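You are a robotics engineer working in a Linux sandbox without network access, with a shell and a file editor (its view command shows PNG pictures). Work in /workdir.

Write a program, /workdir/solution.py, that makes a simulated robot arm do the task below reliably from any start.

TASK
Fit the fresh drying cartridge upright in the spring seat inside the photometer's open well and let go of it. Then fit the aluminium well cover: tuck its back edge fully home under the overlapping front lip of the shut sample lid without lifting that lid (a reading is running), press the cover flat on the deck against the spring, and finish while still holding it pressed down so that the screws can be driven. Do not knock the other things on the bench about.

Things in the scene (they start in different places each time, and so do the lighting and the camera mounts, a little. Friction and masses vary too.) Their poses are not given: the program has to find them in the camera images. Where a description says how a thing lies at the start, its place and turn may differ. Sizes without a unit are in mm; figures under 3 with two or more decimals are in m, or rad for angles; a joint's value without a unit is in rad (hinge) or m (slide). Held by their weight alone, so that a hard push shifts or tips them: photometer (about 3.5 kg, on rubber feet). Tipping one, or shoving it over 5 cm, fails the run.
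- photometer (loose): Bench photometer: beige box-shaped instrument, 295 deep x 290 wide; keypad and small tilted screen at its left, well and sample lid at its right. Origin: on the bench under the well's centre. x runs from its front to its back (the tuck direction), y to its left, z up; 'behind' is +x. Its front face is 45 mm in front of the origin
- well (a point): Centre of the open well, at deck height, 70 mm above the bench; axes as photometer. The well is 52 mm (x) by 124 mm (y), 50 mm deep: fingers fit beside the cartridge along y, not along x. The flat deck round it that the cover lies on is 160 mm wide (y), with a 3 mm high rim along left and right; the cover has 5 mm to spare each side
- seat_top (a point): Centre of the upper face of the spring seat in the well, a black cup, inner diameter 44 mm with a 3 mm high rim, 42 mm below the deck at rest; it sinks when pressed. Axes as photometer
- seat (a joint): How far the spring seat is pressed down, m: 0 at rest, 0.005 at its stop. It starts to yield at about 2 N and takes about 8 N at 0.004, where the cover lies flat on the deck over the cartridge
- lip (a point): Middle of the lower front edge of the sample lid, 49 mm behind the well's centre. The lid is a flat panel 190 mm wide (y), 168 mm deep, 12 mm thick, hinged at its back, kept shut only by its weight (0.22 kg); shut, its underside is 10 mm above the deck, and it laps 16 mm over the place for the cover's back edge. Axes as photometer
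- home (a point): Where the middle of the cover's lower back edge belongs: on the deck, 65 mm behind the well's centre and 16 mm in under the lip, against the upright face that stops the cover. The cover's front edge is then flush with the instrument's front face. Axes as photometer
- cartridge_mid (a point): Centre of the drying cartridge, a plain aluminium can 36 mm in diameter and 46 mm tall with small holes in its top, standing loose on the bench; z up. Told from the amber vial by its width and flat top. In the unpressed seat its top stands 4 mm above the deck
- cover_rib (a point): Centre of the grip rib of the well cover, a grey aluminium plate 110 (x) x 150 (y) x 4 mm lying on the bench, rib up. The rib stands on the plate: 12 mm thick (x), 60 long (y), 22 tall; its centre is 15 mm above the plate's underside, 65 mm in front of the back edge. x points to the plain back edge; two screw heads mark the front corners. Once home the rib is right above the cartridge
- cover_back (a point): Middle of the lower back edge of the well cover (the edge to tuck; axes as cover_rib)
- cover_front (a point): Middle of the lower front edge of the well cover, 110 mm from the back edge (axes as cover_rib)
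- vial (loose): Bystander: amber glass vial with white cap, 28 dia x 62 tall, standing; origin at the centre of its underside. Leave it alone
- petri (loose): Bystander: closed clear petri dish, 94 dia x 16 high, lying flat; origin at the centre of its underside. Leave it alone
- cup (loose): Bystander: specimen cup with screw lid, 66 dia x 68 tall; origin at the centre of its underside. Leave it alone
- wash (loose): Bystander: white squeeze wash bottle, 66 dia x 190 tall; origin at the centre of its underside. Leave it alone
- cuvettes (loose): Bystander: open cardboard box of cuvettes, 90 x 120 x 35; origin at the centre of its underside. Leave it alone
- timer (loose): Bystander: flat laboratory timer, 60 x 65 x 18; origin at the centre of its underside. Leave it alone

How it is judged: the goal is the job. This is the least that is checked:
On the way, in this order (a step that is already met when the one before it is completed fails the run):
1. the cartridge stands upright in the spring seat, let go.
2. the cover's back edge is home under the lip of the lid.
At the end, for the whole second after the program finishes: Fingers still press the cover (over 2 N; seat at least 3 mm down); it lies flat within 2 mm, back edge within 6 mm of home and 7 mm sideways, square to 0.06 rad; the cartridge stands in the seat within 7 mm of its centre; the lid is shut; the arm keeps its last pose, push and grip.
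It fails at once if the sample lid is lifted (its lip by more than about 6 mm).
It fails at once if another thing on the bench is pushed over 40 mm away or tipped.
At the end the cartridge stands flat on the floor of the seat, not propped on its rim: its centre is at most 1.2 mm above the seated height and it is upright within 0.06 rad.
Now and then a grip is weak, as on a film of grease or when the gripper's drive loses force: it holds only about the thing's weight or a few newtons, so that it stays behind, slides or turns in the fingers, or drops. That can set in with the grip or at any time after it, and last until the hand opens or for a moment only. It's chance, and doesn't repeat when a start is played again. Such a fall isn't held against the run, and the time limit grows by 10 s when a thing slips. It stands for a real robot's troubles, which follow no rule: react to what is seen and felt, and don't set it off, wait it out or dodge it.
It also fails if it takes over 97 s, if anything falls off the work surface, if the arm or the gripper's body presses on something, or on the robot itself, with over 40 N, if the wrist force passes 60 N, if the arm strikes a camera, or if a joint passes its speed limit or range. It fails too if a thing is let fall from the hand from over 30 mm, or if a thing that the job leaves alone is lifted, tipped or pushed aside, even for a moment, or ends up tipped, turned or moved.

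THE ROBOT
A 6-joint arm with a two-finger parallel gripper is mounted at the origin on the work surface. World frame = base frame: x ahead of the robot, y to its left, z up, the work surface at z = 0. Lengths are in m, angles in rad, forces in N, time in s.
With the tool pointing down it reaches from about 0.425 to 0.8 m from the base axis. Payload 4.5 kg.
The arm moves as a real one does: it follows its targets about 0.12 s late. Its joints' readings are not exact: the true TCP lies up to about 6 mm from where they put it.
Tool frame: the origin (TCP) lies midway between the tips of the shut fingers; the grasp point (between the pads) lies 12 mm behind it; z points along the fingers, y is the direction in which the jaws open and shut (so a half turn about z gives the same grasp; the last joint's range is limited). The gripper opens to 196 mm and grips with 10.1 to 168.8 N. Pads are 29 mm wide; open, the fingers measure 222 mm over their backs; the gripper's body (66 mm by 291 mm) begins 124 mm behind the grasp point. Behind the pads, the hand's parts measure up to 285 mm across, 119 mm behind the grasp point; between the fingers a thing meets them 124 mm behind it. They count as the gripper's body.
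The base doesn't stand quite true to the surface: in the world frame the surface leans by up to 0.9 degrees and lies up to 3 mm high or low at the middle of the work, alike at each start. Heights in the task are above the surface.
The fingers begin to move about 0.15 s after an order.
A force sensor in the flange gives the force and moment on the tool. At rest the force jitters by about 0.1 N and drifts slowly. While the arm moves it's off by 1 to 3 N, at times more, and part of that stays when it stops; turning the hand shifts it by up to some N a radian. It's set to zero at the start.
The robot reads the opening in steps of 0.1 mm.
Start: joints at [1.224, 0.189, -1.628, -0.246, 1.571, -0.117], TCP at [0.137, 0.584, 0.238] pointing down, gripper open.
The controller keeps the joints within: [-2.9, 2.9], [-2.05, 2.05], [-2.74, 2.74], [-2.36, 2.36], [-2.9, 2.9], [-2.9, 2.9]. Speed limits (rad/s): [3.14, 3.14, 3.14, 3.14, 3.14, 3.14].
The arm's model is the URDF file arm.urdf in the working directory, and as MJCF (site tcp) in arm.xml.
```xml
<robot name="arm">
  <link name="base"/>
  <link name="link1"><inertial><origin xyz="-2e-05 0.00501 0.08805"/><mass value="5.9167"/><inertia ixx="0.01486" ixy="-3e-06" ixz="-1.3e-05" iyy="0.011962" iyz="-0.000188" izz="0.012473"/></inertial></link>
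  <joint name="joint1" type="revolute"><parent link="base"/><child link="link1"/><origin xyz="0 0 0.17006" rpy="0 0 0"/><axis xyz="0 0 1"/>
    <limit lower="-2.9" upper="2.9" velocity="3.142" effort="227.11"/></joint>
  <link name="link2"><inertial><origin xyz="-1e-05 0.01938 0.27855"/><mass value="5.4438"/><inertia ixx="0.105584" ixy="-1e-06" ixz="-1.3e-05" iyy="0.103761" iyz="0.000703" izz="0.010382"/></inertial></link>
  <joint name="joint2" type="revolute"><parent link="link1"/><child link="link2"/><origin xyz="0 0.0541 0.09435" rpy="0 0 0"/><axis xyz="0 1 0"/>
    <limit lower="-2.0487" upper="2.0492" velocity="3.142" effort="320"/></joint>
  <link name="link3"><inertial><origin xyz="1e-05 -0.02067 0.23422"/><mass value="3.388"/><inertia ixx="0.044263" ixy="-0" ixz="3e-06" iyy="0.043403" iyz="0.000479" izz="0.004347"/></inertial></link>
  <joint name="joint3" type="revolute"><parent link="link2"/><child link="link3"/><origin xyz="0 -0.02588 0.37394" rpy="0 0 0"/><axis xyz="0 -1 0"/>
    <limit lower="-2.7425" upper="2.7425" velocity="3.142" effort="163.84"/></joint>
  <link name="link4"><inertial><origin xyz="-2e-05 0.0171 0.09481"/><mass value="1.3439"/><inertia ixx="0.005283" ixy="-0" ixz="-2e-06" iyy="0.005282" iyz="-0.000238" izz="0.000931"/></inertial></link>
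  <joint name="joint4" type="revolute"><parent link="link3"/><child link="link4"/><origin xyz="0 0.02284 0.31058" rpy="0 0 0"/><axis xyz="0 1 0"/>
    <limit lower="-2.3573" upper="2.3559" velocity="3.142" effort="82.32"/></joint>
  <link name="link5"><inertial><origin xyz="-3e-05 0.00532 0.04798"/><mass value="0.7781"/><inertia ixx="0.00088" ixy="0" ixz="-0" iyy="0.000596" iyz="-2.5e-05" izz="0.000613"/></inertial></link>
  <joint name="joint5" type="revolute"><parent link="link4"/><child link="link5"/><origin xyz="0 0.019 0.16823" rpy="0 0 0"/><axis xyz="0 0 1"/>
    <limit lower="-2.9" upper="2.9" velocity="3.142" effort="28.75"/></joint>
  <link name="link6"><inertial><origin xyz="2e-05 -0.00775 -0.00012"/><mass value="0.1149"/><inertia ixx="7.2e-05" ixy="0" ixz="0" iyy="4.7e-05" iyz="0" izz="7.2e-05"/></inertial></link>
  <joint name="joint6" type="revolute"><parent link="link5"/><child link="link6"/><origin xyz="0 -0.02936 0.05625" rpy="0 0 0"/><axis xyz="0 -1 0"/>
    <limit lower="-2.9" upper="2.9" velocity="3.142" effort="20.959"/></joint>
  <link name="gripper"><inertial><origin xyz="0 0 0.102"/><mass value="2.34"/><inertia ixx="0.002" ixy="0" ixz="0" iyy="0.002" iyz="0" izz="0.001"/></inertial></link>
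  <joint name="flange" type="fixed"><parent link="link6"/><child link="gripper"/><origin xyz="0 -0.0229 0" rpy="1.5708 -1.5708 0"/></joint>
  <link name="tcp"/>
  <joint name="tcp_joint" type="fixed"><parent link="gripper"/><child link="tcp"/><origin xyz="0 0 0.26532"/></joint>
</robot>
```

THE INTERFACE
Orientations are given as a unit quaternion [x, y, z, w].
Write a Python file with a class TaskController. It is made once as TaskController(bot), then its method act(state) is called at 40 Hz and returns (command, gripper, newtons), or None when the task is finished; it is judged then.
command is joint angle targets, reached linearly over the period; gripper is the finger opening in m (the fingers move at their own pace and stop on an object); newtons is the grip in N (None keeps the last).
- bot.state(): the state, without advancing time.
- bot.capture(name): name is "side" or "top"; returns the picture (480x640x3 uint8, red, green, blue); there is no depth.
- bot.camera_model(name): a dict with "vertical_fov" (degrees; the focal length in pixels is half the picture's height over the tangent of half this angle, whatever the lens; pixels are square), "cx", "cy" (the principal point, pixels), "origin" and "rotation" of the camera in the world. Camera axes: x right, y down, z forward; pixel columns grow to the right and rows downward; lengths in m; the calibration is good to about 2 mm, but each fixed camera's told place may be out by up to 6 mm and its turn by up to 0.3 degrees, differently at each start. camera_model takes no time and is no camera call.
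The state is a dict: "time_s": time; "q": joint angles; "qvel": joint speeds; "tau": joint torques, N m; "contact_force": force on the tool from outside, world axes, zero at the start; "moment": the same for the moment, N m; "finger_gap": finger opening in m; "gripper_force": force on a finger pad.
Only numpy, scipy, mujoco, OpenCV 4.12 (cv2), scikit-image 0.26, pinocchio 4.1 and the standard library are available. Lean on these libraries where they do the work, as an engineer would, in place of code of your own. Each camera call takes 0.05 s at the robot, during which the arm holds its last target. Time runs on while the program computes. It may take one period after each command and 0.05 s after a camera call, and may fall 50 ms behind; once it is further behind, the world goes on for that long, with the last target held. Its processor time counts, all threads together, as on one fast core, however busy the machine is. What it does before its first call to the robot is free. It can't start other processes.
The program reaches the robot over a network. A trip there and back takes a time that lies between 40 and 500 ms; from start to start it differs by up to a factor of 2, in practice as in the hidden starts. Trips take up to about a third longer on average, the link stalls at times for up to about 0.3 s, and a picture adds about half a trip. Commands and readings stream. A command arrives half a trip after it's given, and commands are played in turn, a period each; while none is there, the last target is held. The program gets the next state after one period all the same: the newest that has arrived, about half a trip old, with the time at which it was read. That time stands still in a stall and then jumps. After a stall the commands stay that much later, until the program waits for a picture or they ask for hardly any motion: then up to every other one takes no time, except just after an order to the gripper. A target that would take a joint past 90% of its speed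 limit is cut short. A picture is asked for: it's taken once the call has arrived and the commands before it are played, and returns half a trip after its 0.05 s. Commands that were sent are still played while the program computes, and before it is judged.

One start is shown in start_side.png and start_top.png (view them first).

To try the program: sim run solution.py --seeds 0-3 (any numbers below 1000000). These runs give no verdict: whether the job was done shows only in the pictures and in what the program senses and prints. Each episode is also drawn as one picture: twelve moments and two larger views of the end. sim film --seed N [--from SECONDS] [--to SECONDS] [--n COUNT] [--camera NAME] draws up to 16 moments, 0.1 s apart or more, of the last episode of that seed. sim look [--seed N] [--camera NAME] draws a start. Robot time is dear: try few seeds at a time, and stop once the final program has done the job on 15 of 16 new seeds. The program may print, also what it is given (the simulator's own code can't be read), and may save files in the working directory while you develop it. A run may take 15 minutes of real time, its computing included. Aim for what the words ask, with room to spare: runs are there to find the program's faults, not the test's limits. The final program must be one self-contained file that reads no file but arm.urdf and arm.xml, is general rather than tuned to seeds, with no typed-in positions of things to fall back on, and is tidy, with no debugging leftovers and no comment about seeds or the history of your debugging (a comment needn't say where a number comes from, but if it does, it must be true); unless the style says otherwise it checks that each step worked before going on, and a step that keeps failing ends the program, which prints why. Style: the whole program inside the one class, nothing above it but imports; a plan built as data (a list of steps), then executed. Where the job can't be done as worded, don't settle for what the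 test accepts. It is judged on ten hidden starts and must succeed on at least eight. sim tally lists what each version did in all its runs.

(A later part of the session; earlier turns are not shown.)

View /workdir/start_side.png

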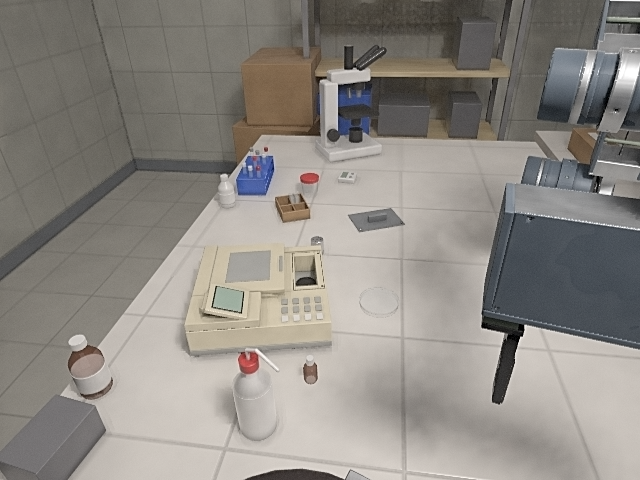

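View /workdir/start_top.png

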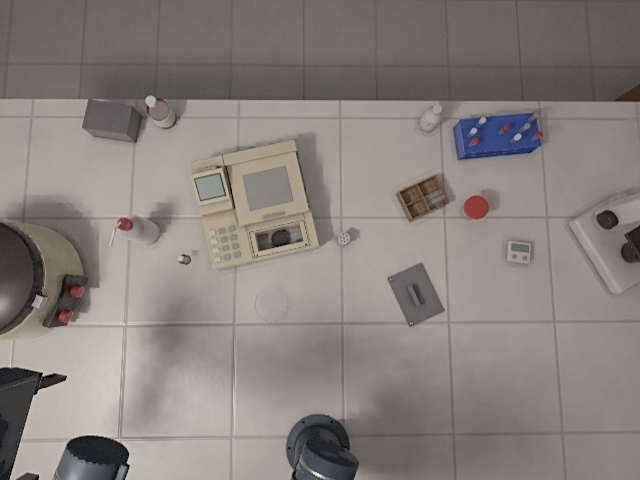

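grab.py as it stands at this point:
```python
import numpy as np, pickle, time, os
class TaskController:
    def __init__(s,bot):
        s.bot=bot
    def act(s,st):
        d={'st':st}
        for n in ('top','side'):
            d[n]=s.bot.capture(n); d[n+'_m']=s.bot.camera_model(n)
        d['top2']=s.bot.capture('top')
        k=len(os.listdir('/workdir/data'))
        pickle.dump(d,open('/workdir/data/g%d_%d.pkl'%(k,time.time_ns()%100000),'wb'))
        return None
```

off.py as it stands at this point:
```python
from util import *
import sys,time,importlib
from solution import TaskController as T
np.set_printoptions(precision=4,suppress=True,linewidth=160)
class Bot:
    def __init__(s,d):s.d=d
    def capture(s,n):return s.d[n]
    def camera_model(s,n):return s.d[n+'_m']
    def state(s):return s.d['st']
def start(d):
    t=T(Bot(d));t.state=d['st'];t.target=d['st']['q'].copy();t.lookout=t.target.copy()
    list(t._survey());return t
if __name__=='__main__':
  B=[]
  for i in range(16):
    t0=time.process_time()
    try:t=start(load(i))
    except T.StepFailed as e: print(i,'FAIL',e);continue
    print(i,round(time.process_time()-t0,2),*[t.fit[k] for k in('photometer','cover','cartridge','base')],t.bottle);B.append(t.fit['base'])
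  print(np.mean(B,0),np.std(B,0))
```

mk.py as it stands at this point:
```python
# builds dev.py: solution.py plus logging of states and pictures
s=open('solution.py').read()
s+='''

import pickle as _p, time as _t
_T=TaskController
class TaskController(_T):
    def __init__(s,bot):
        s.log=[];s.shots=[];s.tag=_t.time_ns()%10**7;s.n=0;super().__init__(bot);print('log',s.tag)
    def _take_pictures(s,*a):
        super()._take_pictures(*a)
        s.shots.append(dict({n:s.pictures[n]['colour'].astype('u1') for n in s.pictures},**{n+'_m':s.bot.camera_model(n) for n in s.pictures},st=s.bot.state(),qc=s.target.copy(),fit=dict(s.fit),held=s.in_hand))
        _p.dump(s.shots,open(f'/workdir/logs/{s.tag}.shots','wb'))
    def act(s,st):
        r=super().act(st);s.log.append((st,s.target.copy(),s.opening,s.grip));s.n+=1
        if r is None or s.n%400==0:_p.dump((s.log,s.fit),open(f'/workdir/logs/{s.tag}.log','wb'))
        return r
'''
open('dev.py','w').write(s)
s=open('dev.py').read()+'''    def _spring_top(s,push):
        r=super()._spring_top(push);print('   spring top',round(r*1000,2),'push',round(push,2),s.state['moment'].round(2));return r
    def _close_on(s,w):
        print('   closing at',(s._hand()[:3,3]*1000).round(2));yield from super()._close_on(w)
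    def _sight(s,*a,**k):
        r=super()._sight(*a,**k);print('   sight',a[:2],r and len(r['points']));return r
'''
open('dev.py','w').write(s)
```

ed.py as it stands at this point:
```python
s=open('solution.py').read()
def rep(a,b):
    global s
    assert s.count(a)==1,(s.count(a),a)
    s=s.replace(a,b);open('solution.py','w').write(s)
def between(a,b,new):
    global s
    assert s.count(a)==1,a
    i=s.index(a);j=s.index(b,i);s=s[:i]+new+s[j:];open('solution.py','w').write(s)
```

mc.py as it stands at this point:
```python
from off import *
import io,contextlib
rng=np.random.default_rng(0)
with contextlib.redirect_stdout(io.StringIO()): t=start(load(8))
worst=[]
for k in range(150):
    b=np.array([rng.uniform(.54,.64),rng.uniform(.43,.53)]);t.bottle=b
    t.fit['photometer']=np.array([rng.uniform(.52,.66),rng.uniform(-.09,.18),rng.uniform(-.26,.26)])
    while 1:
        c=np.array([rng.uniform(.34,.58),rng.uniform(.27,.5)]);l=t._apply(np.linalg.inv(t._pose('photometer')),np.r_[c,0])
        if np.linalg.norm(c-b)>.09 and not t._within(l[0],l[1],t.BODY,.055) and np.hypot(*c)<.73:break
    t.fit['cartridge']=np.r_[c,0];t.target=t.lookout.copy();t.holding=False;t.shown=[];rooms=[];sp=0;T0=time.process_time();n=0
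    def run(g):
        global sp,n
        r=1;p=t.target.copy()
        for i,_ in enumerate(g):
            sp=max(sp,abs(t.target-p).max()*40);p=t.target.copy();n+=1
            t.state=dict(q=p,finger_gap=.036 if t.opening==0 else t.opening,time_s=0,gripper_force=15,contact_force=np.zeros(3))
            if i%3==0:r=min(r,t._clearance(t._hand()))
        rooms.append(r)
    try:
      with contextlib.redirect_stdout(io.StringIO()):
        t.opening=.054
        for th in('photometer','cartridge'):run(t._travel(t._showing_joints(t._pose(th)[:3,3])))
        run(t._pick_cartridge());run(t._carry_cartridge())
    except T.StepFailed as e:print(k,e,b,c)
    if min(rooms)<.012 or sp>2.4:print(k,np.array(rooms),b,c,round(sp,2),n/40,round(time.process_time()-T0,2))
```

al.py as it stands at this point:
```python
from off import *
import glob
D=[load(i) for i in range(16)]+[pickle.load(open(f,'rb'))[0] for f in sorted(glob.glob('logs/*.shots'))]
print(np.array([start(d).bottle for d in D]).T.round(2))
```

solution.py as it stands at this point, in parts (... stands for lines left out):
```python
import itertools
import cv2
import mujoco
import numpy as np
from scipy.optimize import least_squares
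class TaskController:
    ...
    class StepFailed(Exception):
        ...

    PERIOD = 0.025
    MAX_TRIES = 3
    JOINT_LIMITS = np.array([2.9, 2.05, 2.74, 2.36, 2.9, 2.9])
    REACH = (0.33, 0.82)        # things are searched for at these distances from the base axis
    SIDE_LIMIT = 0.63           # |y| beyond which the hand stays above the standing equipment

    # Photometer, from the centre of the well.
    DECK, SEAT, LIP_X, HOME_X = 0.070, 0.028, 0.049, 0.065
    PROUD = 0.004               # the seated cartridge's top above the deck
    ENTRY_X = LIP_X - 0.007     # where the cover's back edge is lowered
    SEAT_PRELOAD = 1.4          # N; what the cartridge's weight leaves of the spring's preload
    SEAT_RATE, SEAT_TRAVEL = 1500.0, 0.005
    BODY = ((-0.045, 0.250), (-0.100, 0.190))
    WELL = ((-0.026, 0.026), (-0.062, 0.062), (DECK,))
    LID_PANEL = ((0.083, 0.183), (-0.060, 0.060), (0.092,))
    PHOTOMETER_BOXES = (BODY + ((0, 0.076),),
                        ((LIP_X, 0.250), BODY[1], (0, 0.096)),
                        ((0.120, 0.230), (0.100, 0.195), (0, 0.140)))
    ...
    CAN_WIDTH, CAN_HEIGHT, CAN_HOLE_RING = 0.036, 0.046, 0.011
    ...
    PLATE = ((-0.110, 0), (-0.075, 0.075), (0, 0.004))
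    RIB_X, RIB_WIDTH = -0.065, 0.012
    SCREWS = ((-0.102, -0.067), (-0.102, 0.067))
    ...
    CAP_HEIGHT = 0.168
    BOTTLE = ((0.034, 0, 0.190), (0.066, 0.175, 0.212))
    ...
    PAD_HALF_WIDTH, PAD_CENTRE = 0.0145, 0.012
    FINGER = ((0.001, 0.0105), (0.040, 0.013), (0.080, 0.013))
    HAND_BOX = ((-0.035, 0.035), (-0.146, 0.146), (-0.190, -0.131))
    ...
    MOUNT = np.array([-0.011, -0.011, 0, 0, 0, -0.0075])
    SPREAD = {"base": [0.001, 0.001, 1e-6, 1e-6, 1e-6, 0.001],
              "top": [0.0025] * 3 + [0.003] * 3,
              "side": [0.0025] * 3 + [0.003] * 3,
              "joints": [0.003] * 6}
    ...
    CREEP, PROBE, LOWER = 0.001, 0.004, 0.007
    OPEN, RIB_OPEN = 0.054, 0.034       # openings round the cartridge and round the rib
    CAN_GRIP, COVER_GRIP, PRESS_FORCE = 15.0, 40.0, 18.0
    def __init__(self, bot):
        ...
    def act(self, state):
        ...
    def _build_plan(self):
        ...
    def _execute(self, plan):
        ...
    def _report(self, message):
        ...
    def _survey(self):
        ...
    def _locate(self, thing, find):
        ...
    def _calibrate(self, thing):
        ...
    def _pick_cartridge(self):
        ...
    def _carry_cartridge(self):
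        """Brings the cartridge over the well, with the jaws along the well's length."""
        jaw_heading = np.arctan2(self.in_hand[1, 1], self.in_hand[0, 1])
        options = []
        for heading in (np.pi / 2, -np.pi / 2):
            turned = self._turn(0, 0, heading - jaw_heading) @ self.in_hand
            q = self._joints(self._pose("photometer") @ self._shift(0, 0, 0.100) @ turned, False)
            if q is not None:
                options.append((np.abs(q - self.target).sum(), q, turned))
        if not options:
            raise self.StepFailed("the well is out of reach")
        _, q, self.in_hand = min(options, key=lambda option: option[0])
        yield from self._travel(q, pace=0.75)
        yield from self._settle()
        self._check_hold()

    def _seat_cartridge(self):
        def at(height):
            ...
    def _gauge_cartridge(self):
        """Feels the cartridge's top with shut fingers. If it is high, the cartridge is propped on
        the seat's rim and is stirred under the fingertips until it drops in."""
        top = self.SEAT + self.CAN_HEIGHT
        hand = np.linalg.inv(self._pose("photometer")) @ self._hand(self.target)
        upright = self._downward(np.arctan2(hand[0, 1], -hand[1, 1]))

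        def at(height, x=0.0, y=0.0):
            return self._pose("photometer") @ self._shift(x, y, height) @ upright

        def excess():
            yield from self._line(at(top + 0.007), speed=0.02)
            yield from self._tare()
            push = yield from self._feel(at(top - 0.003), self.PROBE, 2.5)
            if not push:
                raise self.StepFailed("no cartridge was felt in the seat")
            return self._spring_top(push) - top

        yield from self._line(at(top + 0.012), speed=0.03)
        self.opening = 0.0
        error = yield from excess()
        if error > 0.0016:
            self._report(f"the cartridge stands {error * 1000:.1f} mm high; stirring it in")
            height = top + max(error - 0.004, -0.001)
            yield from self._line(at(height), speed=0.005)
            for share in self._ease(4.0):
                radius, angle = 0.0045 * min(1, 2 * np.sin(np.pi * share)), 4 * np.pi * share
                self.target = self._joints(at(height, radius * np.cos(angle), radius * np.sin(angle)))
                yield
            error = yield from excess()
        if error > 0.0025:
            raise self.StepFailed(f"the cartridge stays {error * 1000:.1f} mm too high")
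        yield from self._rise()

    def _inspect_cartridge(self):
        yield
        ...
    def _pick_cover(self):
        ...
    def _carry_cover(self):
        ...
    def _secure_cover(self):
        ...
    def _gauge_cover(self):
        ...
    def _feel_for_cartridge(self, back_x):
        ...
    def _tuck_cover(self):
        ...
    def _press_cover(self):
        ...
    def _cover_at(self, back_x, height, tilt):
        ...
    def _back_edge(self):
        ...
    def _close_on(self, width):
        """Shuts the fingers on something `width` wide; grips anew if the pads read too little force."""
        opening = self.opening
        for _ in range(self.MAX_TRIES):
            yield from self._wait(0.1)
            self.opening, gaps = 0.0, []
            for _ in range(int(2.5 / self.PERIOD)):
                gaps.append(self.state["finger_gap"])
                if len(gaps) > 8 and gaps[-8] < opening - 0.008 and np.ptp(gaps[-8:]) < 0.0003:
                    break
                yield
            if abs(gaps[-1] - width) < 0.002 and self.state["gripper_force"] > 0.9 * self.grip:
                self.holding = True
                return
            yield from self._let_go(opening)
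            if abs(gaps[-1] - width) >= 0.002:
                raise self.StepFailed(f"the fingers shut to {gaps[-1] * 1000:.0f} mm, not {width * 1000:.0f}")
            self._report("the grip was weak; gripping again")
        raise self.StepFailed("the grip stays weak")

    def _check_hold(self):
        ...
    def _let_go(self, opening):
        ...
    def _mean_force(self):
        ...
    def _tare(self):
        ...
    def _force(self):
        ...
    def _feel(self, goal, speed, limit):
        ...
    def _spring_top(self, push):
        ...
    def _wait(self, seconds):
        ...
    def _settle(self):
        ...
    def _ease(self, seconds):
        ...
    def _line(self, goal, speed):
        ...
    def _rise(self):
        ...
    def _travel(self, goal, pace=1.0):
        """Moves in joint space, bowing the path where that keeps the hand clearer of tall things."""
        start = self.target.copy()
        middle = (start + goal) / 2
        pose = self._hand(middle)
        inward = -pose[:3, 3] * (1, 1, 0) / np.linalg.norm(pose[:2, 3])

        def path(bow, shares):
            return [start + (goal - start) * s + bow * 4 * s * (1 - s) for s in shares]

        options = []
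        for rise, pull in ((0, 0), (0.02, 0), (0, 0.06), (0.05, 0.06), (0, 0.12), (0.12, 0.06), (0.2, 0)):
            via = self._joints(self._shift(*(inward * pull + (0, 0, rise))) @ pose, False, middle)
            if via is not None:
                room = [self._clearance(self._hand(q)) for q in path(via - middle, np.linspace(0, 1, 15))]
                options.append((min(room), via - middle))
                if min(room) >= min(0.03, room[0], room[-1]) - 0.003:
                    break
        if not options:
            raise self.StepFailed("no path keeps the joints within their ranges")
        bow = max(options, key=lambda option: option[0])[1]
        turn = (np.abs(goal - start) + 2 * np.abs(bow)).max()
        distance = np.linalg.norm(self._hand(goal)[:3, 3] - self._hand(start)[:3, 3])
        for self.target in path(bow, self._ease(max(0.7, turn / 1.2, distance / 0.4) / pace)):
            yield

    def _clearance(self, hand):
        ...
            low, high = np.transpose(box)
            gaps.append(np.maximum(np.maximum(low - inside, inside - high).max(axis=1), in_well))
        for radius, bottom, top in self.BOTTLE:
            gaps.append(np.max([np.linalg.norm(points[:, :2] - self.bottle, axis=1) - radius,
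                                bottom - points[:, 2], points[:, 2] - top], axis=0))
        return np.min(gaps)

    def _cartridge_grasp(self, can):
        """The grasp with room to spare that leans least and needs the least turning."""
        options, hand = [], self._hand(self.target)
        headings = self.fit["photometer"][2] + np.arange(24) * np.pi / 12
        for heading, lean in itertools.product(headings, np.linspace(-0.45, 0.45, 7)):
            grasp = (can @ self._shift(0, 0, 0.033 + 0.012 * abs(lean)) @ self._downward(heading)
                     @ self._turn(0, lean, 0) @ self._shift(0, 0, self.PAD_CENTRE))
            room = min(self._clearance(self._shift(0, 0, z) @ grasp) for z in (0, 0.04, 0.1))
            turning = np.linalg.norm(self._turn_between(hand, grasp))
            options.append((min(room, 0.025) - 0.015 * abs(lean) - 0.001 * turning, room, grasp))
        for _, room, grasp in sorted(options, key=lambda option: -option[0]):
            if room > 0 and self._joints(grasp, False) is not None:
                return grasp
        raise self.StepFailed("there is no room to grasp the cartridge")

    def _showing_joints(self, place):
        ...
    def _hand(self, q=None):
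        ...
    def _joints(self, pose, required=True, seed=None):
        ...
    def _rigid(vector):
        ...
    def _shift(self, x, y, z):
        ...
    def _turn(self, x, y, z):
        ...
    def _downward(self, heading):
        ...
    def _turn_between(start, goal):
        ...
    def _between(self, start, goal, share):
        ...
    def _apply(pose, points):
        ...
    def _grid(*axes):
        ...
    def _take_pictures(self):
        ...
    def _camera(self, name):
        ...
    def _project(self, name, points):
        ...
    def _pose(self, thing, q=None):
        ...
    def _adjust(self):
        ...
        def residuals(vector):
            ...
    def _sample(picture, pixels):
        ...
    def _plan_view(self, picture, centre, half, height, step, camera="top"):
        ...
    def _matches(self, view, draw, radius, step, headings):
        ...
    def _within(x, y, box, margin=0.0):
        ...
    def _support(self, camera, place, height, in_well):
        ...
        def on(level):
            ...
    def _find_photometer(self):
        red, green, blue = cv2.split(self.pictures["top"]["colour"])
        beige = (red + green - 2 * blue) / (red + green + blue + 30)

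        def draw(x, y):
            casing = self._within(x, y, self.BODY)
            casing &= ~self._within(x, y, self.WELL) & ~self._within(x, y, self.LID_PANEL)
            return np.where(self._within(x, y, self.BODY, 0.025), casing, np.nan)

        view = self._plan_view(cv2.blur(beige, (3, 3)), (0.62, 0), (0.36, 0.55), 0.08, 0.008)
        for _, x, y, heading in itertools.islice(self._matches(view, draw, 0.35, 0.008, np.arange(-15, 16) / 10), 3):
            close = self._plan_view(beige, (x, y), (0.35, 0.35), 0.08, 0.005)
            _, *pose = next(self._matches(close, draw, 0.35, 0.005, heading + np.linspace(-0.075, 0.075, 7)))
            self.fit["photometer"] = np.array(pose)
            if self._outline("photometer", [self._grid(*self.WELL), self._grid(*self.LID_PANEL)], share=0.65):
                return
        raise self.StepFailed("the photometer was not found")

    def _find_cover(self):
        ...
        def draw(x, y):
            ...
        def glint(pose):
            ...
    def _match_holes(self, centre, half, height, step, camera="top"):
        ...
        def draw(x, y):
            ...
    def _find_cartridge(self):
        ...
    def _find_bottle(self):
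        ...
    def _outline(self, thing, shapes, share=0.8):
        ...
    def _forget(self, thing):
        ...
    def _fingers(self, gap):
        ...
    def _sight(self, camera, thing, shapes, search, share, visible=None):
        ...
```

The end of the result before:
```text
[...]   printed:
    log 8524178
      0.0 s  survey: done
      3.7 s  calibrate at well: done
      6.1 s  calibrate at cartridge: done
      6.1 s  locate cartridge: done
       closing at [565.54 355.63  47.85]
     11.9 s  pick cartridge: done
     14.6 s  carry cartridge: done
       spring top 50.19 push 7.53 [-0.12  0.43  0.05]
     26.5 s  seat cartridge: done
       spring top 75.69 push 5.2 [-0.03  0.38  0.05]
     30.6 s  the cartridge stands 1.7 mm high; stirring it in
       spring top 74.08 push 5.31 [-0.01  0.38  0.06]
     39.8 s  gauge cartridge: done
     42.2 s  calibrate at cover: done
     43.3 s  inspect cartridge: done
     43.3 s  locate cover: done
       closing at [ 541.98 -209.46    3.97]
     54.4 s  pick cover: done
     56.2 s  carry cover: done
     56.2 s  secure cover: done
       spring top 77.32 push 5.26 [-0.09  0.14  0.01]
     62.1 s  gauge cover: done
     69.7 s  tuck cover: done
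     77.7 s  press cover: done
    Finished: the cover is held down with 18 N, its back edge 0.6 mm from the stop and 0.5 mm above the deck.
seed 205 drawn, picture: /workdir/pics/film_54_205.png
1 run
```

```bash
cd /workdir; sed -i 's/if error > 0.0016:/if error > 0.0009:/' solution.py; python -m pyflakes solution.py 2>/dev/null; awk 'length>120' solution.py; grep -n 'print(' solution.py; sim run solution.py --seeds 300-307 | grep -v -e ': done' -e printed -e drawn
```

```text
140:                    print(f"Giving up: '{name}' failed {self.MAX_TRIES} times ({failure}).")
144:        print(f"Finished: the cover is held down with {self._force()[2]:.0f} N, its back edge "
148:        print(f"{self.state['time_s']:5.1f} s  {message}")
seed 300: ran (73.01 s, 1.23 s of it while the program computed)
  peaks (forces smoothed over 0.04 s; joint_speed as a share of its limit): {'wrist_N': 20.24, 'joint_speed': 0.7}
     41.6 s  the grip was weak; gripping again
     43.1 s  the grip was weak; gripping again
    Finished: the cover is held down with 17 N, its back edge 0.6 mm from the stop and -0.0 mm above the deck.
seed 301: ran (67.83 s, 1.17 s of it while the program computed)
  peaks (forces smoothed over 0.04 s; joint_speed as a share of its limit): {'wrist_N': 20.75, 'joint_speed': 0.7}
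    Finished: the cover is held down with 19 N, its back edge 0.7 mm from the stop and -0.2 mm above the deck.
seed 302: ran (70.68 s, 1.45 s of it while the program computed)
  peaks (forces smoothed over 0.04 s; joint_speed as a share of its limit): {'wrist_N': 25.8, 'joint_speed': 0.71}
     42.8 s  the grip was weak; gripping again
    Finished: the cover is held down with 17 N, its back edge 0.6 mm from the stop and 0.4 mm above the deck.
seed 303: ran (19.3 s, 1.64 s of it while the program computed)
  peaks (forces smoothed over 0.04 s; joint_speed as a share of its limit): {'wrist_N': 6.09, 'joint_speed': 0.6}
     11.8 s  carry cartridge: the well is out of reach
     13.2 s  locate cartridge: no upright cartridge is to be seen
     15.1 s  locate cartridge: no upright cartridge is to be seen
     17.0 s  locate cartridge: no upright cartridge is to be seen
    Giving up: 'locate cartridge' failed 3 times (no upright cartridge is to be seen).
seed 304: ran (65.18 s, 1.36 s of it while the program computed)
  peaks (forces smoothed over 0.04 s; joint_speed as a share of its limit): {'wrist_N': 24.29, 'joint_speed': 0.71}
    Finished: the cover is held down with 18 N, its back edge 0.3 mm from the stop and 0.2 mm above the deck.
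seed 305: ran (69.33 s, 1.24 s of it while the program computed)
  peaks (forces smoothed over 0.04 s; joint_speed as a share of its limit): {'wrist_N': 21.57, 'joint_speed': 0.7}
    Finished: the cover is held down with 18 N, its back edge 0.6 mm from the stop and 0.4 mm above the deck.
seed 306: ran (76.35 s, 1.34 s of it while the program computed)
  peaks (forces smoothed over 0.04 s; joint_speed as a share of its limit): {'wrist_N': 23.55, 'joint_speed': 0.71}
     26.9 s  the cartridge stands 1.0 mm high; stirring it in
    Finished: the cover is held down with 18 N, its back edge 0.6 mm from the stop and 0.3 mm above the deck.
seed 307: ran (68.63 s, 1.49 s of it while the program computed)
  peaks (forces smoothed over 0.04 s; joint_speed as a share of its limit): {'wrist_N': 20.3, 'joint_speed': 0.7}
    Finished: the cover is held down with 18 N, its back edge 0.6 mm from the stop and 0.1 mm above the deck.
8 run
```

```bash
cd /workdir; sim run grab.py --seeds 303 | head -1; mv data/g*.pkl data/s303.pk; cat > d3.py <<'E'
from off import *
t=start(load(303));print(t.fit['photometer'],t.fit['cartridge'],t.bottle)
t.target=t._showing_joints(t._pose('cartridge')[:3,3]);can=t._pose('cartridge');g=t._cartridge_grasp(can);print(g);t.target=t._joints(t._shift(0,0,.105)@g);print(t.target)
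ih=np.linalg.inv(can)@g;jh=np.arctan2(ih[1,1],ih[0,1]);t.JOINT_LIMITS=np.ones(6)*9
for h in(1.57,-1.57):print(t._joints(t._pose('photometer')@t._shift(0,0,.1)@t._turn(0,0,h-jh)@ih,False))
E
python d3.py; python mk.py; cat dev.py > injs.py; cat >> injs.py <<'E'
    def _carry_cover(s):
        s.MAX_TRIES=1;s.n=399
        yield
        raise s.StepFailed('stop')
E
sim run injs.py --seeds 300 | grep -v -e sight -e ': done'
```

```text
seed 303: ran (2.44 s)
[ 0.4608  0.0259 -0.1186] [0.5528 0.3772 0.    ] [0.5887 0.4738]
[[ 0.1131  0.993   0.035   0.5532]
 [ 0.9486 -0.1183  0.2934  0.3807]
 [ 0.2955  0.     -0.9553  0.0251]
 [ 0.      0.      0.      1.    ]]
[ 0.363   0.4142 -1.851  -0.8312  1.8499 -1.0682]
[-0.108   0.1536 -1.8654 -0.1364  1.5836 -3.1337]
[-0.1029  0.0026 -2.6189 -1.3388  1.5759  0.0172]
seed 300: ran (45.15 s, 1.37 s of it while the program computed)
  peaks (forces smoothed over 0.04 s; joint_speed as a share of its limit): {'wrist_N': 8.79, 'joint_speed': 0.7}
  printed:
    log 9923555
       closing at [373.95 283.02  44.36]
       spring top 50.62 push 7.25 [-0.01  0.29  0.05]
       spring top 74.43 push 5.59 [0.1  0.27 0.04]
       closing at [ 546.84 -301.03    3.82]
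     43.5 s  carry cover: stop
    Giving up: 'carry cover' failed 1 times (stop).
seed 300 drawn, picture: /workdir/pics/film_64_300.png
1 run
```

```bash
cd /workdir; python - <<'E'
from ed import *
between('''        """Brings the cartridge over the well''','''        yield from self._travel(q, pace=0.75)
        yield from self._settle()''','''        q, self.in_hand = self._over_well(self.in_hand)
''')
rep('''    def _cartridge_grasp(self, can):
        """The grasp with room to spare that leans least and needs the least turning."""''','''    def _over_well(self, in_hand):
        """Joints that hold the cartridge over the well with the jaws along the well's length, and
        the grasp as seen from the well; None if the seat cannot be reached with this grasp."""
        well, jaw_heading = self._pose("photometer"), np.arctan2(in_hand[1, 1], in_hand[0, 1])
        options = []
        for heading in (np.pi / 2, -np.pi / 2):
            turned = self._turn(0, 0, heading - jaw_heading) @ in_hand
            high, low = (self._joints(well @ self._shift(0, 0, z) @ turned, False) for z in (0.100, self.SEAT))
            if high is not None and low is not None:
                options.append((high, turned))
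        return min(options, key=lambda option: np.abs(option[0] - self.target).sum(), default=None)

    def _cartridge_grasp(self, can):
        """Of the grasps that also serve at the well, the one with room to spare that leans least."""''')
rep('''            if room > 0 and self._joints(grasp, False) is not None:
                return grasp''','''            reachable = all(self._joints(self._shift(0, 0, z) @ grasp, False) is not None for z in (0, 0.1))
            if room > 0 and reachable and self._over_well(np.linalg.inv(can) @ grasp):
                return grasp''')
between('''            self.opening, gaps = 0.0, []''','''            self._report("the grip was weak''','''            self.opening = 0.0
            gap, moved_at = opening, np.inf
            for _ in range(int(3.0 / self.PERIOD)):
                if self.state["finger_gap"] < min(gap - 0.0003, opening - 0.004):
                    gap, moved_at = self.state["finger_gap"], self.state["time_s"]
                firm = self.state["gripper_force"] > 0.9 * self.grip
                if self.state["time_s"] - moved_at > (0.15 if firm else 0.5):
                    break
                yield
            fits = abs(gap - width) < 0.002
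            if fits and firm:
                self.holding = True
                return
            yield from self._let_go(opening)
            if not fits:
                raise self.StepFailed(f"the fingers shut to {gap * 1000:.0f} mm, not {width * 1000:.0f}")
''')
rep('''        q, self.in_hand = self._over_well(self.in_hand)
''','''        over_well = self._over_well(self.in_hand)
        if not over_well:
            raise self.StepFailed("the well is out of reach")
        q, self.in_hand = over_well
''')
rep("(0.62, 0), (0.36, 0.55), 0.08, 0.008)","(0.60, 0), (0.40, 0.60), 0.08, 0.008)")
E
cat > mc.py <<'E'
from off import *
import io,contextlib,sys
rng=np.random.default_rng(int(sys.argv[1]))
t=start(load(8));mn=[]
def feel(goal,speed,limit):
    yield from t._line(goal,.05)
    return 5.
t._feel=feel;t._spring_top=lambda p:t._hand()[2,3]+.003
for k in range(70):
    b=np.array([rng.uniform(.52,.65),rng.uniform(.42,.53)]);t.bottle=b
    t.fit['photometer']=np.array([rng.uniform(.42,.7),rng.uniform(-.12,.19),rng.uniform(-.3,.3)]);W=np.linalg.inv(t._pose('photometer'))
    def free(c,m):l=t._apply(W,np.r_[c,0]);return not t._within(l[0],l[1],t.BODY,m)
    if not free(b,.07):continue
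    while 1:
        c=np.array([rng.uniform(.34,.6),rng.uniform(.25,.5) if k%3 else rng.uniform(-.25,.05)])
        if np.linalg.norm(c-b)>.09 and free(c,.055) and .42<np.hypot(*c)<.73:break
    while 1:
        v=np.array([rng.uniform(.38,.62),rng.uniform(-.42,-.2)]);a=rng.uniform(-np.pi,np.pi)
        if free(v,.09):break
    t.fit['cover']=np.r_[v+.055*np.array([np.cos(a),np.sin(a)]),a]
    t.fit['cartridge']=np.r_[c,0];t.target=t.lookout.copy();t.holding=False;t.shown=[];rooms=[];sp=0;n=0;low=1
    def run(g,cov=False):
        global sp,n,low
        r=1;p=t.target.copy()
        for i,_ in enumerate(g):
            sp=max(sp,abs(t.target-p).max()*40);p=t.target.copy();n+=1
            t.state=dict(q=p,finger_gap=(.036 if t.grip==15 else .012) if t.opening==0 else t.opening,time_s=n/40,gripper_force=t.grip,contact_force=np.zeros(3))
            if i%3==0:r=min(r,t._clearance(t._hand()))
            if cov:
                P=t._apply(W@t._hand()@np.linalg.inv(t.in_hand),t._grid(np.linspace(-.11,0,5),np.linspace(-.075,.075,6),(0,)))
                for bx in t.PHOTOMETER_BOXES:
                    lo,hi=np.transpose(bx);low=min(low,np.maximum(lo-P,P-hi).max(1).min())
        rooms.append(r)
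    try:
      with contextlib.redirect_stdout(io.StringIO()):
        for th in('photometer','cartridge'):run(t._travel(t._showing_joints(t._pose(th)[:3,3])))
        run(t._pick_cartridge());run(t._carry_cartridge());run(t._seat_cartridge());run(t._gauge_cartridge());rooms=rooms[:-2]
        run(t._travel(t._showing_joints(t._pose('cover')[:3,3])));run(t._pick_cover());run(t._carry_cover(),True);r=list(rooms);run(t._tuck_cover());rooms=r
    except T.StepFailed as e:print(k,e,t.fit['photometer'],b,c)
    if min(rooms)<.008 or sp>2.4 or low<.006:print(k,np.array(rooms),t.fit['photometer'],b,c,round(sp,2),low)
    mn.append(min(rooms))
print(len(mn),min(mn))
E
for i in 1 2 3; do OMP_NUM_THREADS=1 python mc.py $i > mc$i.txt 2>&1 & done; OMP_NUM_THREADS=1 python al.py | head -2; wait; cat mc?.txt
```

```text
[[0.55 0.62 0.6  0.57 0.61 0.62 0.55 0.59 0.59 0.62 0.59 0.55 0.64 0.58 0.61 0.6  0.52 0.63 0.6  0.59 0.62 0.59 0.58 0.62 0.55 0.6  0.59 0.54 0.59 0.62 0.62
  0.6  0.61 0.58 0.62 0.57 0.64 0.59 0.58 0.54 0.59 0.54 0.54 0.55 0.57]
68 [0.0201 0.0217 0.0177 0.0066 0.0294 0.036  0.0221] [ 0.4523  0.1524 -0.1204] [0.5346 0.4205] [0.4323 0.4828] 2.24 0.006998937218701214
68 0.006591445863653608
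1 [ 0.0201  0.0354  0.0071 -0.0178  0.0273  0.1099  0.022 ] [ 0.5411  0.0875 -0.0463] [0.5931 0.4365] [0.5046 0.4919] 2.25 0.006998997641063549
62 [0.0201 0.0262 0.0073 0.0082 0.0345 0.1062 0.022 ] [ 0.6402 -0.096   0.2666] [0.5793 0.4428] [0.4932 0.4861] 2.25 0.0069993296396932
70 -0.017823612595283478
47 [ 0.0201  0.0325  0.0134 -0.0095  0.0306  0.0815  0.022 ] [ 0.5109 -0.1029 -0.1591] [0.6224 0.4327] [0.5308 0.4842] 2.22 0.006998899733019939
56 [0.0201 0.0342 0.0157 0.0077 0.0288 0.0579 0.022 ] [0.5366 0.0825 0.1957] [0.5459 0.4334] [0.4602 0.463 ] 2.24 0.006999253626053928
67 -0.009498797466331386
```

```bash
cd /workdir; python - <<'E'
from ed import *
rep('''        for rise, pull in ((0, 0), (0.02, 0), (0, 0.06), (0.05, 0.06), (0, 0.12), (0.12, 0.06), (0.2, 0)):''','''        for rise, pull in self.DETOURS:''')
rep("np.linspace(0, 1, 15))]","np.linspace(0, 1, 25))]")
rep('''
    # Photometer, from''','''    # Ways to bow a path, as (upwards, towards the base) at its middle, the least first.
    DETOURS = ((0, 0), (0.02, 0), (0, 0.06), (0.05, 0.06), (0, 0.12), (0, 0.18), (0.02, 0.24),
               (0.12, 0.06), (0.12, 0.18), (0.2, 0), (0.25, 0.12))

    # Photometer, from''')
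E
for i in 1 2 3 4; do OMP_NUM_THREADS=1 python mc.py $i > mc$i.txt 2>&1 & done; wait; cat mc?.txt
```

```text
68 0.01630715669483579
1 [ 0.0201  0.0354  0.0071 -0.0011  0.0273  0.1099  0.022 ] [ 0.5411  0.0875 -0.0463] [0.5931 0.4365] [0.5046 0.4919] 2.25 0.006998997641063549
70 -0.0010698907892112974
47 [ 0.0201  0.0325  0.0134 -0.0023  0.0306  0.0815  0.022 ] [ 0.5109 -0.1029 -0.1591] [0.6224 0.4327] [0.5308 0.4842] 2.22 0.006998899733019939
67 -0.0022742196744209714
69 0.01222013310677511
```

```bash
cd /workdir; sim run solution.py --seeds 303,400-407 2>&1 | grep -v -e ': done' -e printed -e drawn || true
```

```text
seed 303: ran (72.82 s, 1.23 s of it while the program computed)
  peaks (forces smoothed over 0.04 s; joint_speed as a share of its limit): {'wrist_N': 19.38, 'joint_speed': 0.71}
    Finished: the cover is held down with 16 N, its back edge 0.7 mm from the stop and 0.3 mm above the deck.
seed 400: ran (69.63 s, 1.32 s of it while the program computed)
  peaks (forces smoothed over 0.04 s; joint_speed as a share of its limit): {'wrist_N': 21.12, 'joint_speed': 0.71}
    Finished: the cover is held down with 16 N, its back edge 0.7 mm from the stop and 0.1 mm above the deck.
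seed 401: ran (71.03 s, 1.33 s of it while the program computed)
  peaks (forces smoothed over 0.04 s; joint_speed as a share of its limit): {'wrist_N': 24.65, 'joint_speed': 0.71}
     10.9 s  the grip was weak; gripping again
    Finished: the cover is held down with 17 N, its back edge 0.5 mm from the stop and 0.1 mm above the deck.
seed 402: ran (69.99 s, 1.09 s of it while the program computed)
  peaks (forces smoothed over 0.04 s; joint_speed as a share of its limit): {'wrist_N': 16.19, 'joint_speed': 0.71}
    Finished: the cover is held down with 19 N, its back edge 0.5 mm from the stop and 0.5 mm above the deck.
seed 403: ran (66.03 s, 1.14 s of it while the program computed)
  peaks (forces smoothed over 0.04 s; joint_speed as a share of its limit): {'wrist_N': 23.9, 'joint_speed': 0.69}
    Finished: the cover is held down with 18 N, its back edge 0.7 mm from the stop and 0.0 mm above the deck.
seed 404: ran (71.46 s, 1.24 s of it while the program computed)
  peaks (forces smoothed over 0.04 s; joint_speed as a share of its limit): {'wrist_N': 21.42, 'joint_speed': 0.7}
    Finished: the cover is held down with 19 N, its back edge 0.4 mm from the stop and 0.2 mm above the deck.
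seed 405: ran (67.99 s, 1.22 s of it while the program computed)
  peaks (forces smoothed over 0.04 s; joint_speed as a share of its limit): {'wrist_N': 21.84, 'joint_speed': 0.7}
    Finished: the cover is held down with 18 N, its back edge 0.7 mm from the stop and 0.2 mm above the deck.
seed 406: ran (66.09 s, 1.39 s of it while the program computed)
  peaks (forces smoothed over 0.04 s; joint_speed as a share of its limit): {'wrist_N': 22.99, 'joint_speed': 0.7}
    Finished: the cover is held down with 17 N, its back edge 0.7 mm from the stop and 0.2 mm above the deck.
seed 407: ran (68.83 s, 1.17 s of it while the program computed)
  peaks (forces smoothed over 0.04 s; joint_speed as a share of its limit): {'wrist_N': 22.31, 'joint_speed': 0.7}
    Finished: the cover is held down with 16 N, its back edge 0.6 mm from the stop and 0.3 mm above the deck.
9 run
```

```bash
cd /workdir; sim run solution.py --seeds 408-415 2>&1 | grep -v -e ': done' -e printed -e drawn
cat > ends.py <<'E'
import cv2,glob,numpy as np
for b in(400,408):
    o=[]
    for s in range(b,b+8):
        im=cv2.imread(sorted(glob.glob(f'pics/film_*_{s}.png'))[-1])
        a=cv2.resize(im[60:225,30:220],None,fx=2,fy=2,interpolation=cv2.INTER_CUBIC);e=im[675+120:675+450,660:1040].copy();cv2.putText(e,str(s),(5,25),0,1,(0,255,255),2);o.append(np.hstack([a,e]))
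    cv2.imwrite(f'pics/ends{b}.png',np.vstack([np.hstack(o[k:k+2]) for k in range(0,8,2)]))
E
python ends.py
```

View /workdir/pics/ends400.png

View /workdir/pics/ends408.png

```text
seed 408: ran (70.83 s, 1.44 s of it while the program computed)
  peaks (forces smoothed over 0.04 s; joint_speed as a share of its limit): {'wrist_N': 20.97, 'joint_speed': 0.7}
    Finished: the cover is held down with 17 N, its back edge 0.5 mm from the stop and 0.2 mm above the deck.
seed 409: ran (70.46 s, 1.28 s of it while the program computed)
  peaks (forces smoothed over 0.04 s; joint_speed as a share of its limit): {'wrist_N': 24.0, 'joint_speed': 0.7}
    Finished: the cover is held down with 18 N, its back edge 0.4 mm from the stop and 0.4 mm above the deck.
seed 410: ran (71.81 s, 1.32 s of it while the program computed)
  peaks (forces smoothed over 0.04 s; joint_speed as a share of its limit): {'wrist_N': 23.14, 'joint_speed': 0.7}
    Finished: the cover is held down with 17 N, its back edge 0.6 mm from the stop and 0.2 mm above the deck.
seed 411: ran (66.43 s, 1.7 s of it while the program computed)
  peaks (forces smoothed over 0.04 s; joint_speed as a share of its limit): {'wrist_N': 21.65, 'joint_speed': 0.7}
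    Finished: the cover is held down with 17 N, its back edge 0.6 mm from the stop and 0.3 mm above the deck.
seed 412: ran (74.13 s, 1.2 s of it while the program computed)
  peaks (forces smoothed over 0.04 s; joint_speed as a share of its limit): {'wrist_N': 19.82, 'joint_speed': 0.71}
     43.6 s  the grip was weak; gripping again
    Finished: the cover is held down with 18 N, its back edge 0.5 mm from the stop and 0.4 mm above the deck.
seed 413: ran (74.83 s, 1.31 s of it while the program computed)
  peaks (forces smoothed over 0.04 s; joint_speed as a share of its limit): {'wrist_N': 23.54, 'joint_speed': 0.7}
     28.5 s  the cartridge stands 1.4 mm high; stirring it in
    Finished: the cover is held down with 18 N, its back edge 0.5 mm from the stop and 0.1 mm above the deck.
seed 414: ran (71.72 s, 2.09 s of it while the program computed)
  peaks (forces smoothed over 0.04 s; joint_speed as a share of its limit): {'wrist_N': 21.38, 'joint_speed': 0.71}
      5.4 s  calibrate at cartridge: the fingers were not made out in both pictures
     43.3 s  the grip was weak; gripping again
    Finished: the cover is held down with 17 N, its back edge 0.6 mm from the stop and 0.4 mm above the deck.
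seed 415: ran (71.53 s, 1.32 s of it while the program computed)
  peaks (forces smoothed over 0.04 s; joint_speed as a share of its limit): {'wrist_N': 20.99, 'joint_speed': 0.7}
    Finished: the cover is held down with 18 N, its back edge 0.3 mm from the stop and 0.5 mm above the deck.
8 run
```

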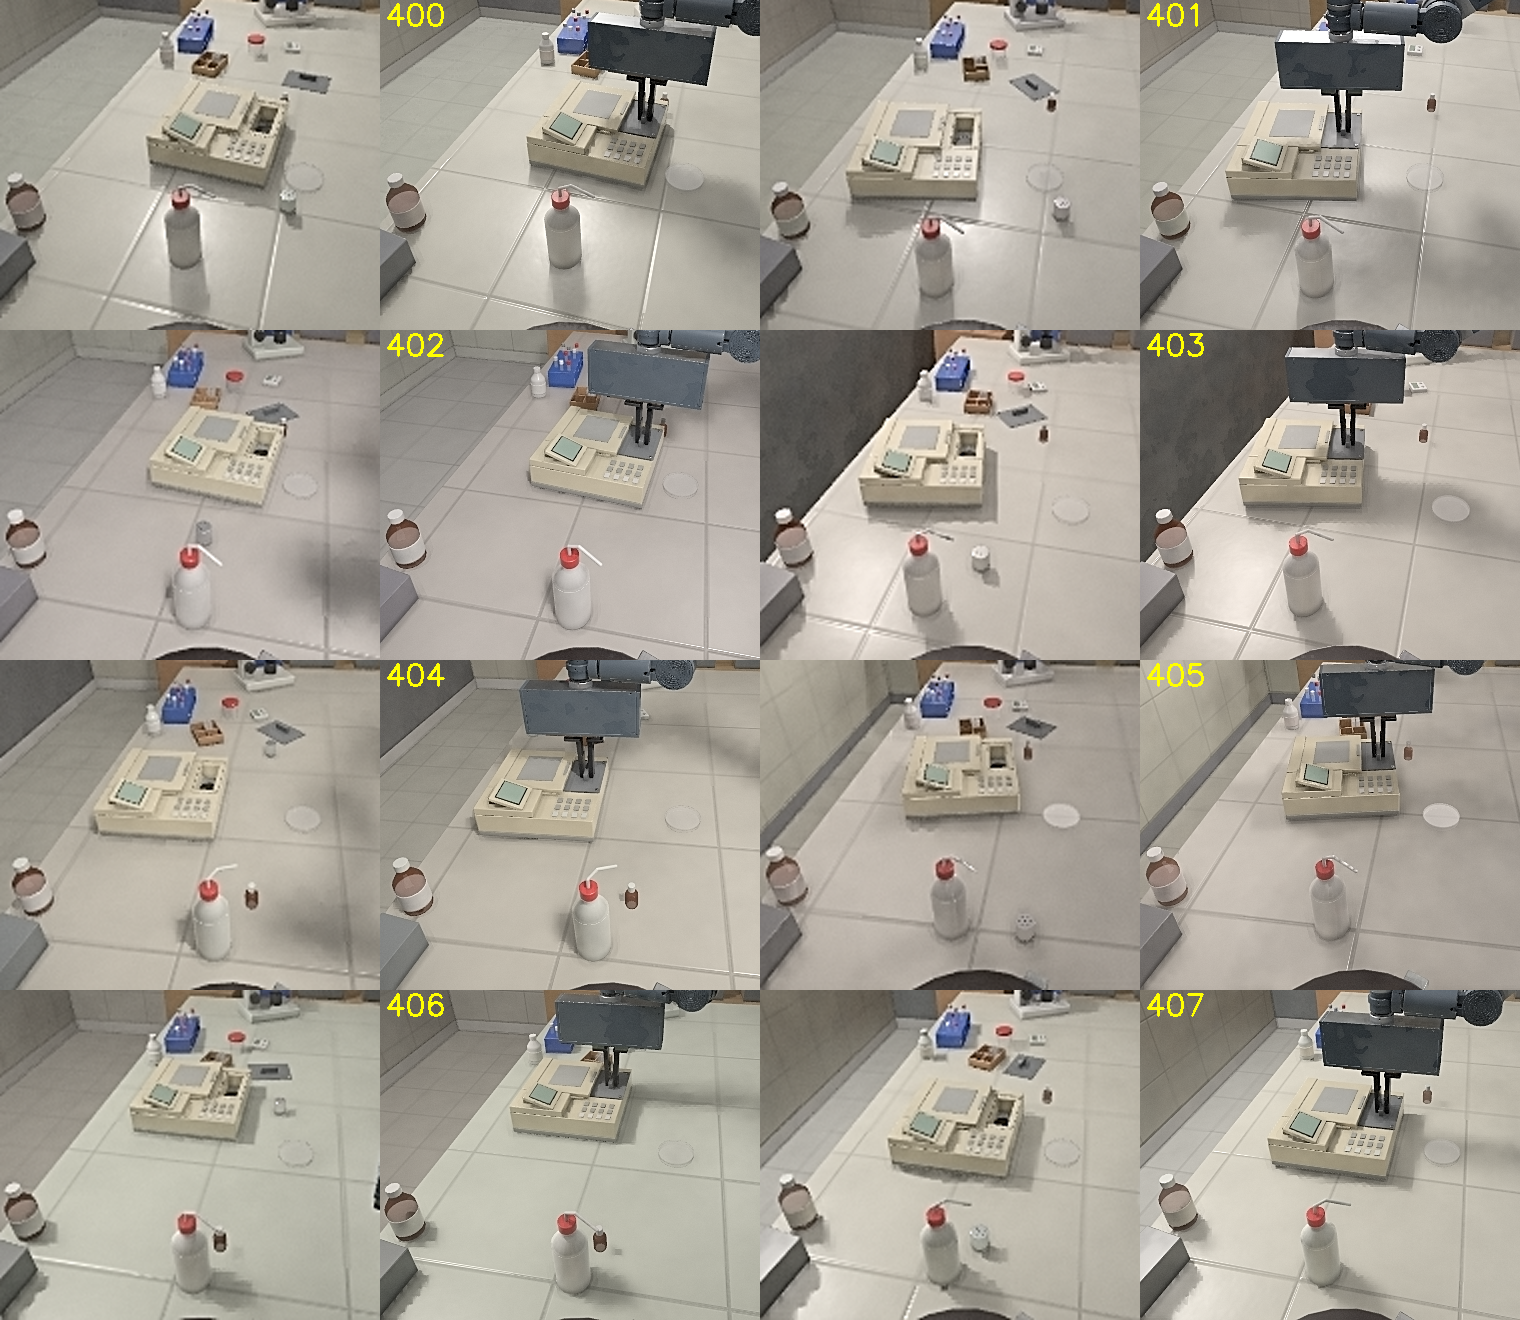

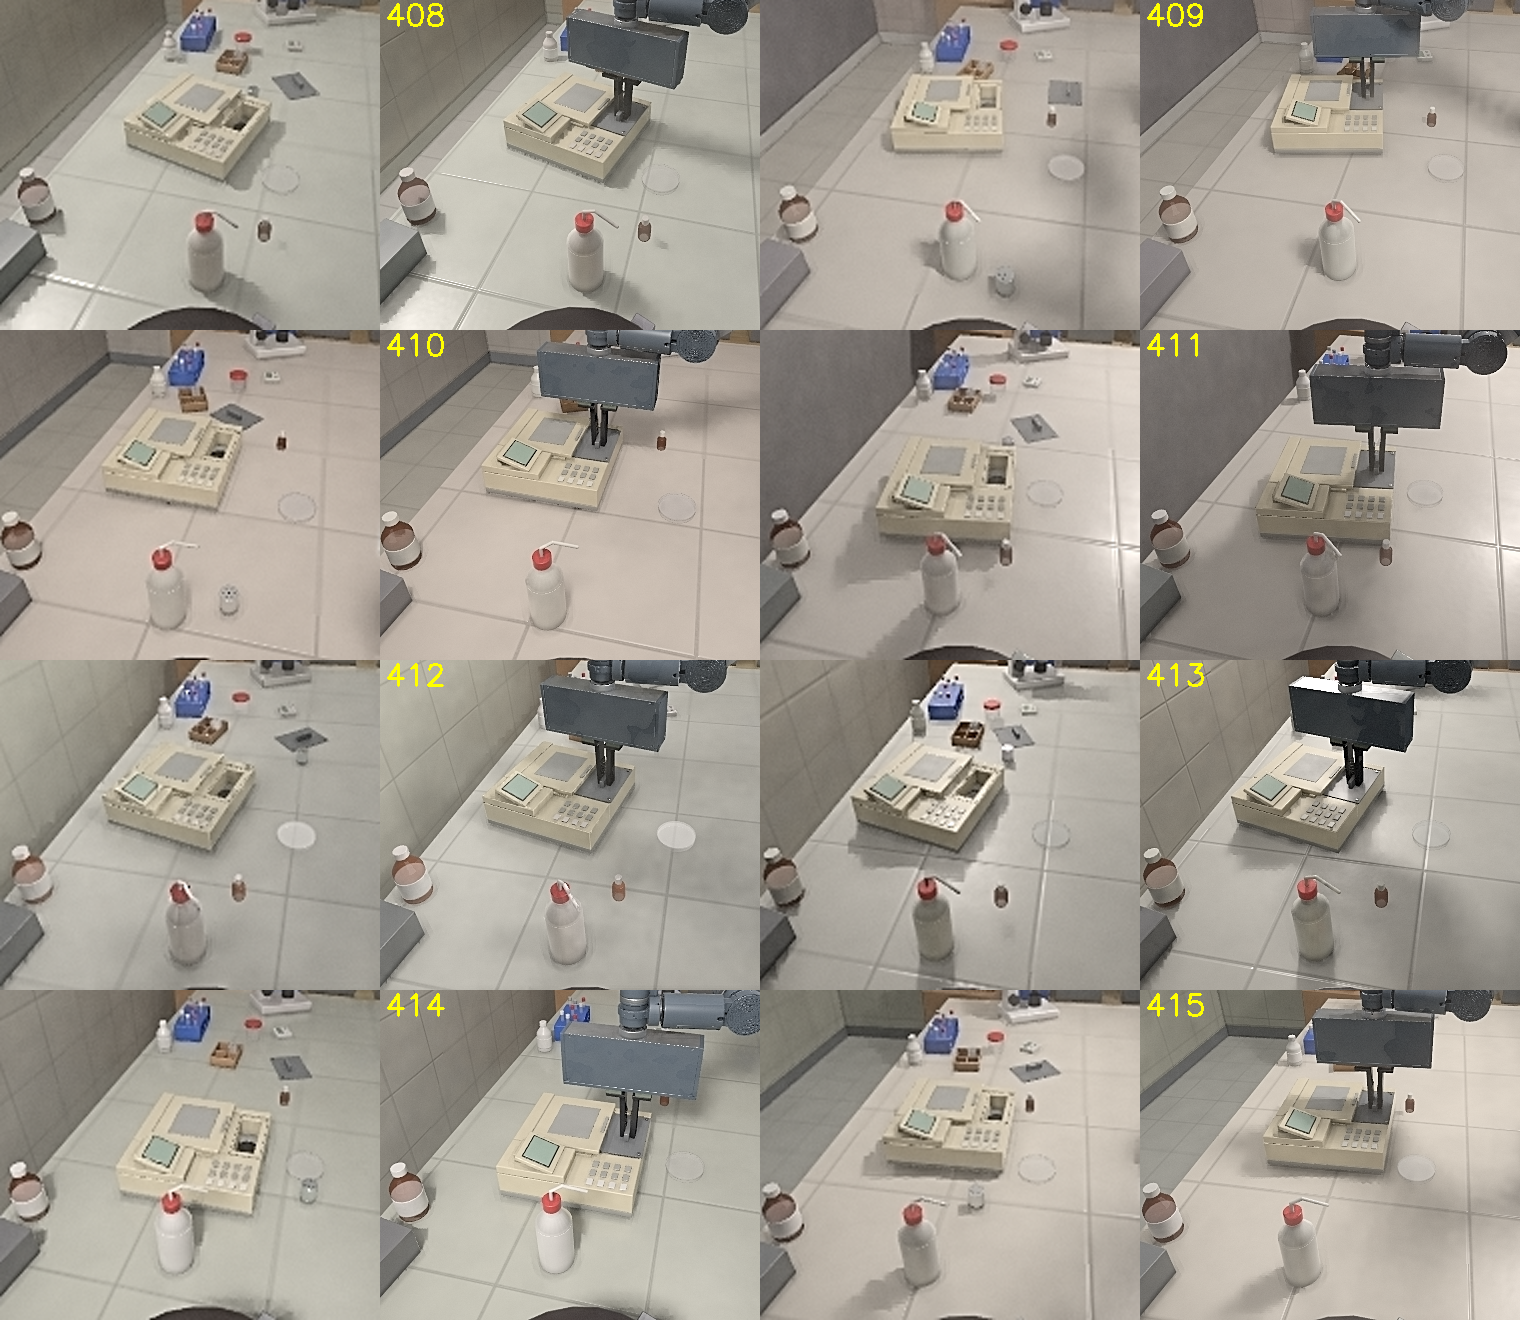

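```bash
cd /workdir; sim tally | tail -40; grep -n -i -e seed -e 'open(' -e debug solution.py
```

```text
versions 1-7: 27 runs
version 8, dev.py: 6 runs, on seeds 106-111; peak wrist force 26 N, highest fall 1 mm, largest shift of a thing to be left alone 0 mm
version 9, inj.py: 1 runs, on seeds 112; peak wrist force 7 N, highest fall 1 mm, largest shift of a thing to be left alone 0 mm
version 10, inj.py: 1 runs, on seeds 113; peak wrist force 18 N, highest fall 0 mm, largest shift of a thing to be left alone 0 mm
version 11, dev.py: 8 runs, on seeds 114-121; peak wrist force 26 N, highest fall 1 mm, largest shift of a thing to be left alone 0 mm
version 12, solution.py: 8 runs, on seeds 200-207; peak wrist force 24 N, highest fall 1 mm, largest shift of a thing to be left alone 0 mm
version 13, dev.py: 1 runs, on seeds 205; peak wrist force 23 N, highest fall 0 mm, largest shift of a thing to be left alone 0 mm
version 14, injy.py: 1 runs, on seeds 205; peak wrist force 12 N, highest fall 1 mm, largest shift of a thing to be left alone 0 mm
version 15, injx.py: 1 runs, on seeds 205; peak wrist force 11 N, highest fall 1 mm, largest shift of a thing to be left alone 0 mm
version 16, injx.py: 1 runs, on seeds 205; peak wrist force 24 N, highest fall 0 mm, largest shift of a thing to be left alone 0 mm
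version 17, solution.py: 8 runs, on seeds 300-307; peak wrist force 26 N, highest fall 0 mm, largest shift of a thing to be left alone 0 mm
version 18, injs.py: 1 runs, on seeds 300; peak wrist force 9 N, highest fall 0 mm, largest shift of a thing to be left alone 0 mm
version 19, solution.py as it stands: 17 runs, on seeds 303,400-415; peak wrist force 25 N, highest fall 0 mm, largest shift of a thing to be left alone 0 mm
607:    def _joints(self, pose, required=True, seed=None):
609:        q = (self.target if seed is None else seed).copy()
```

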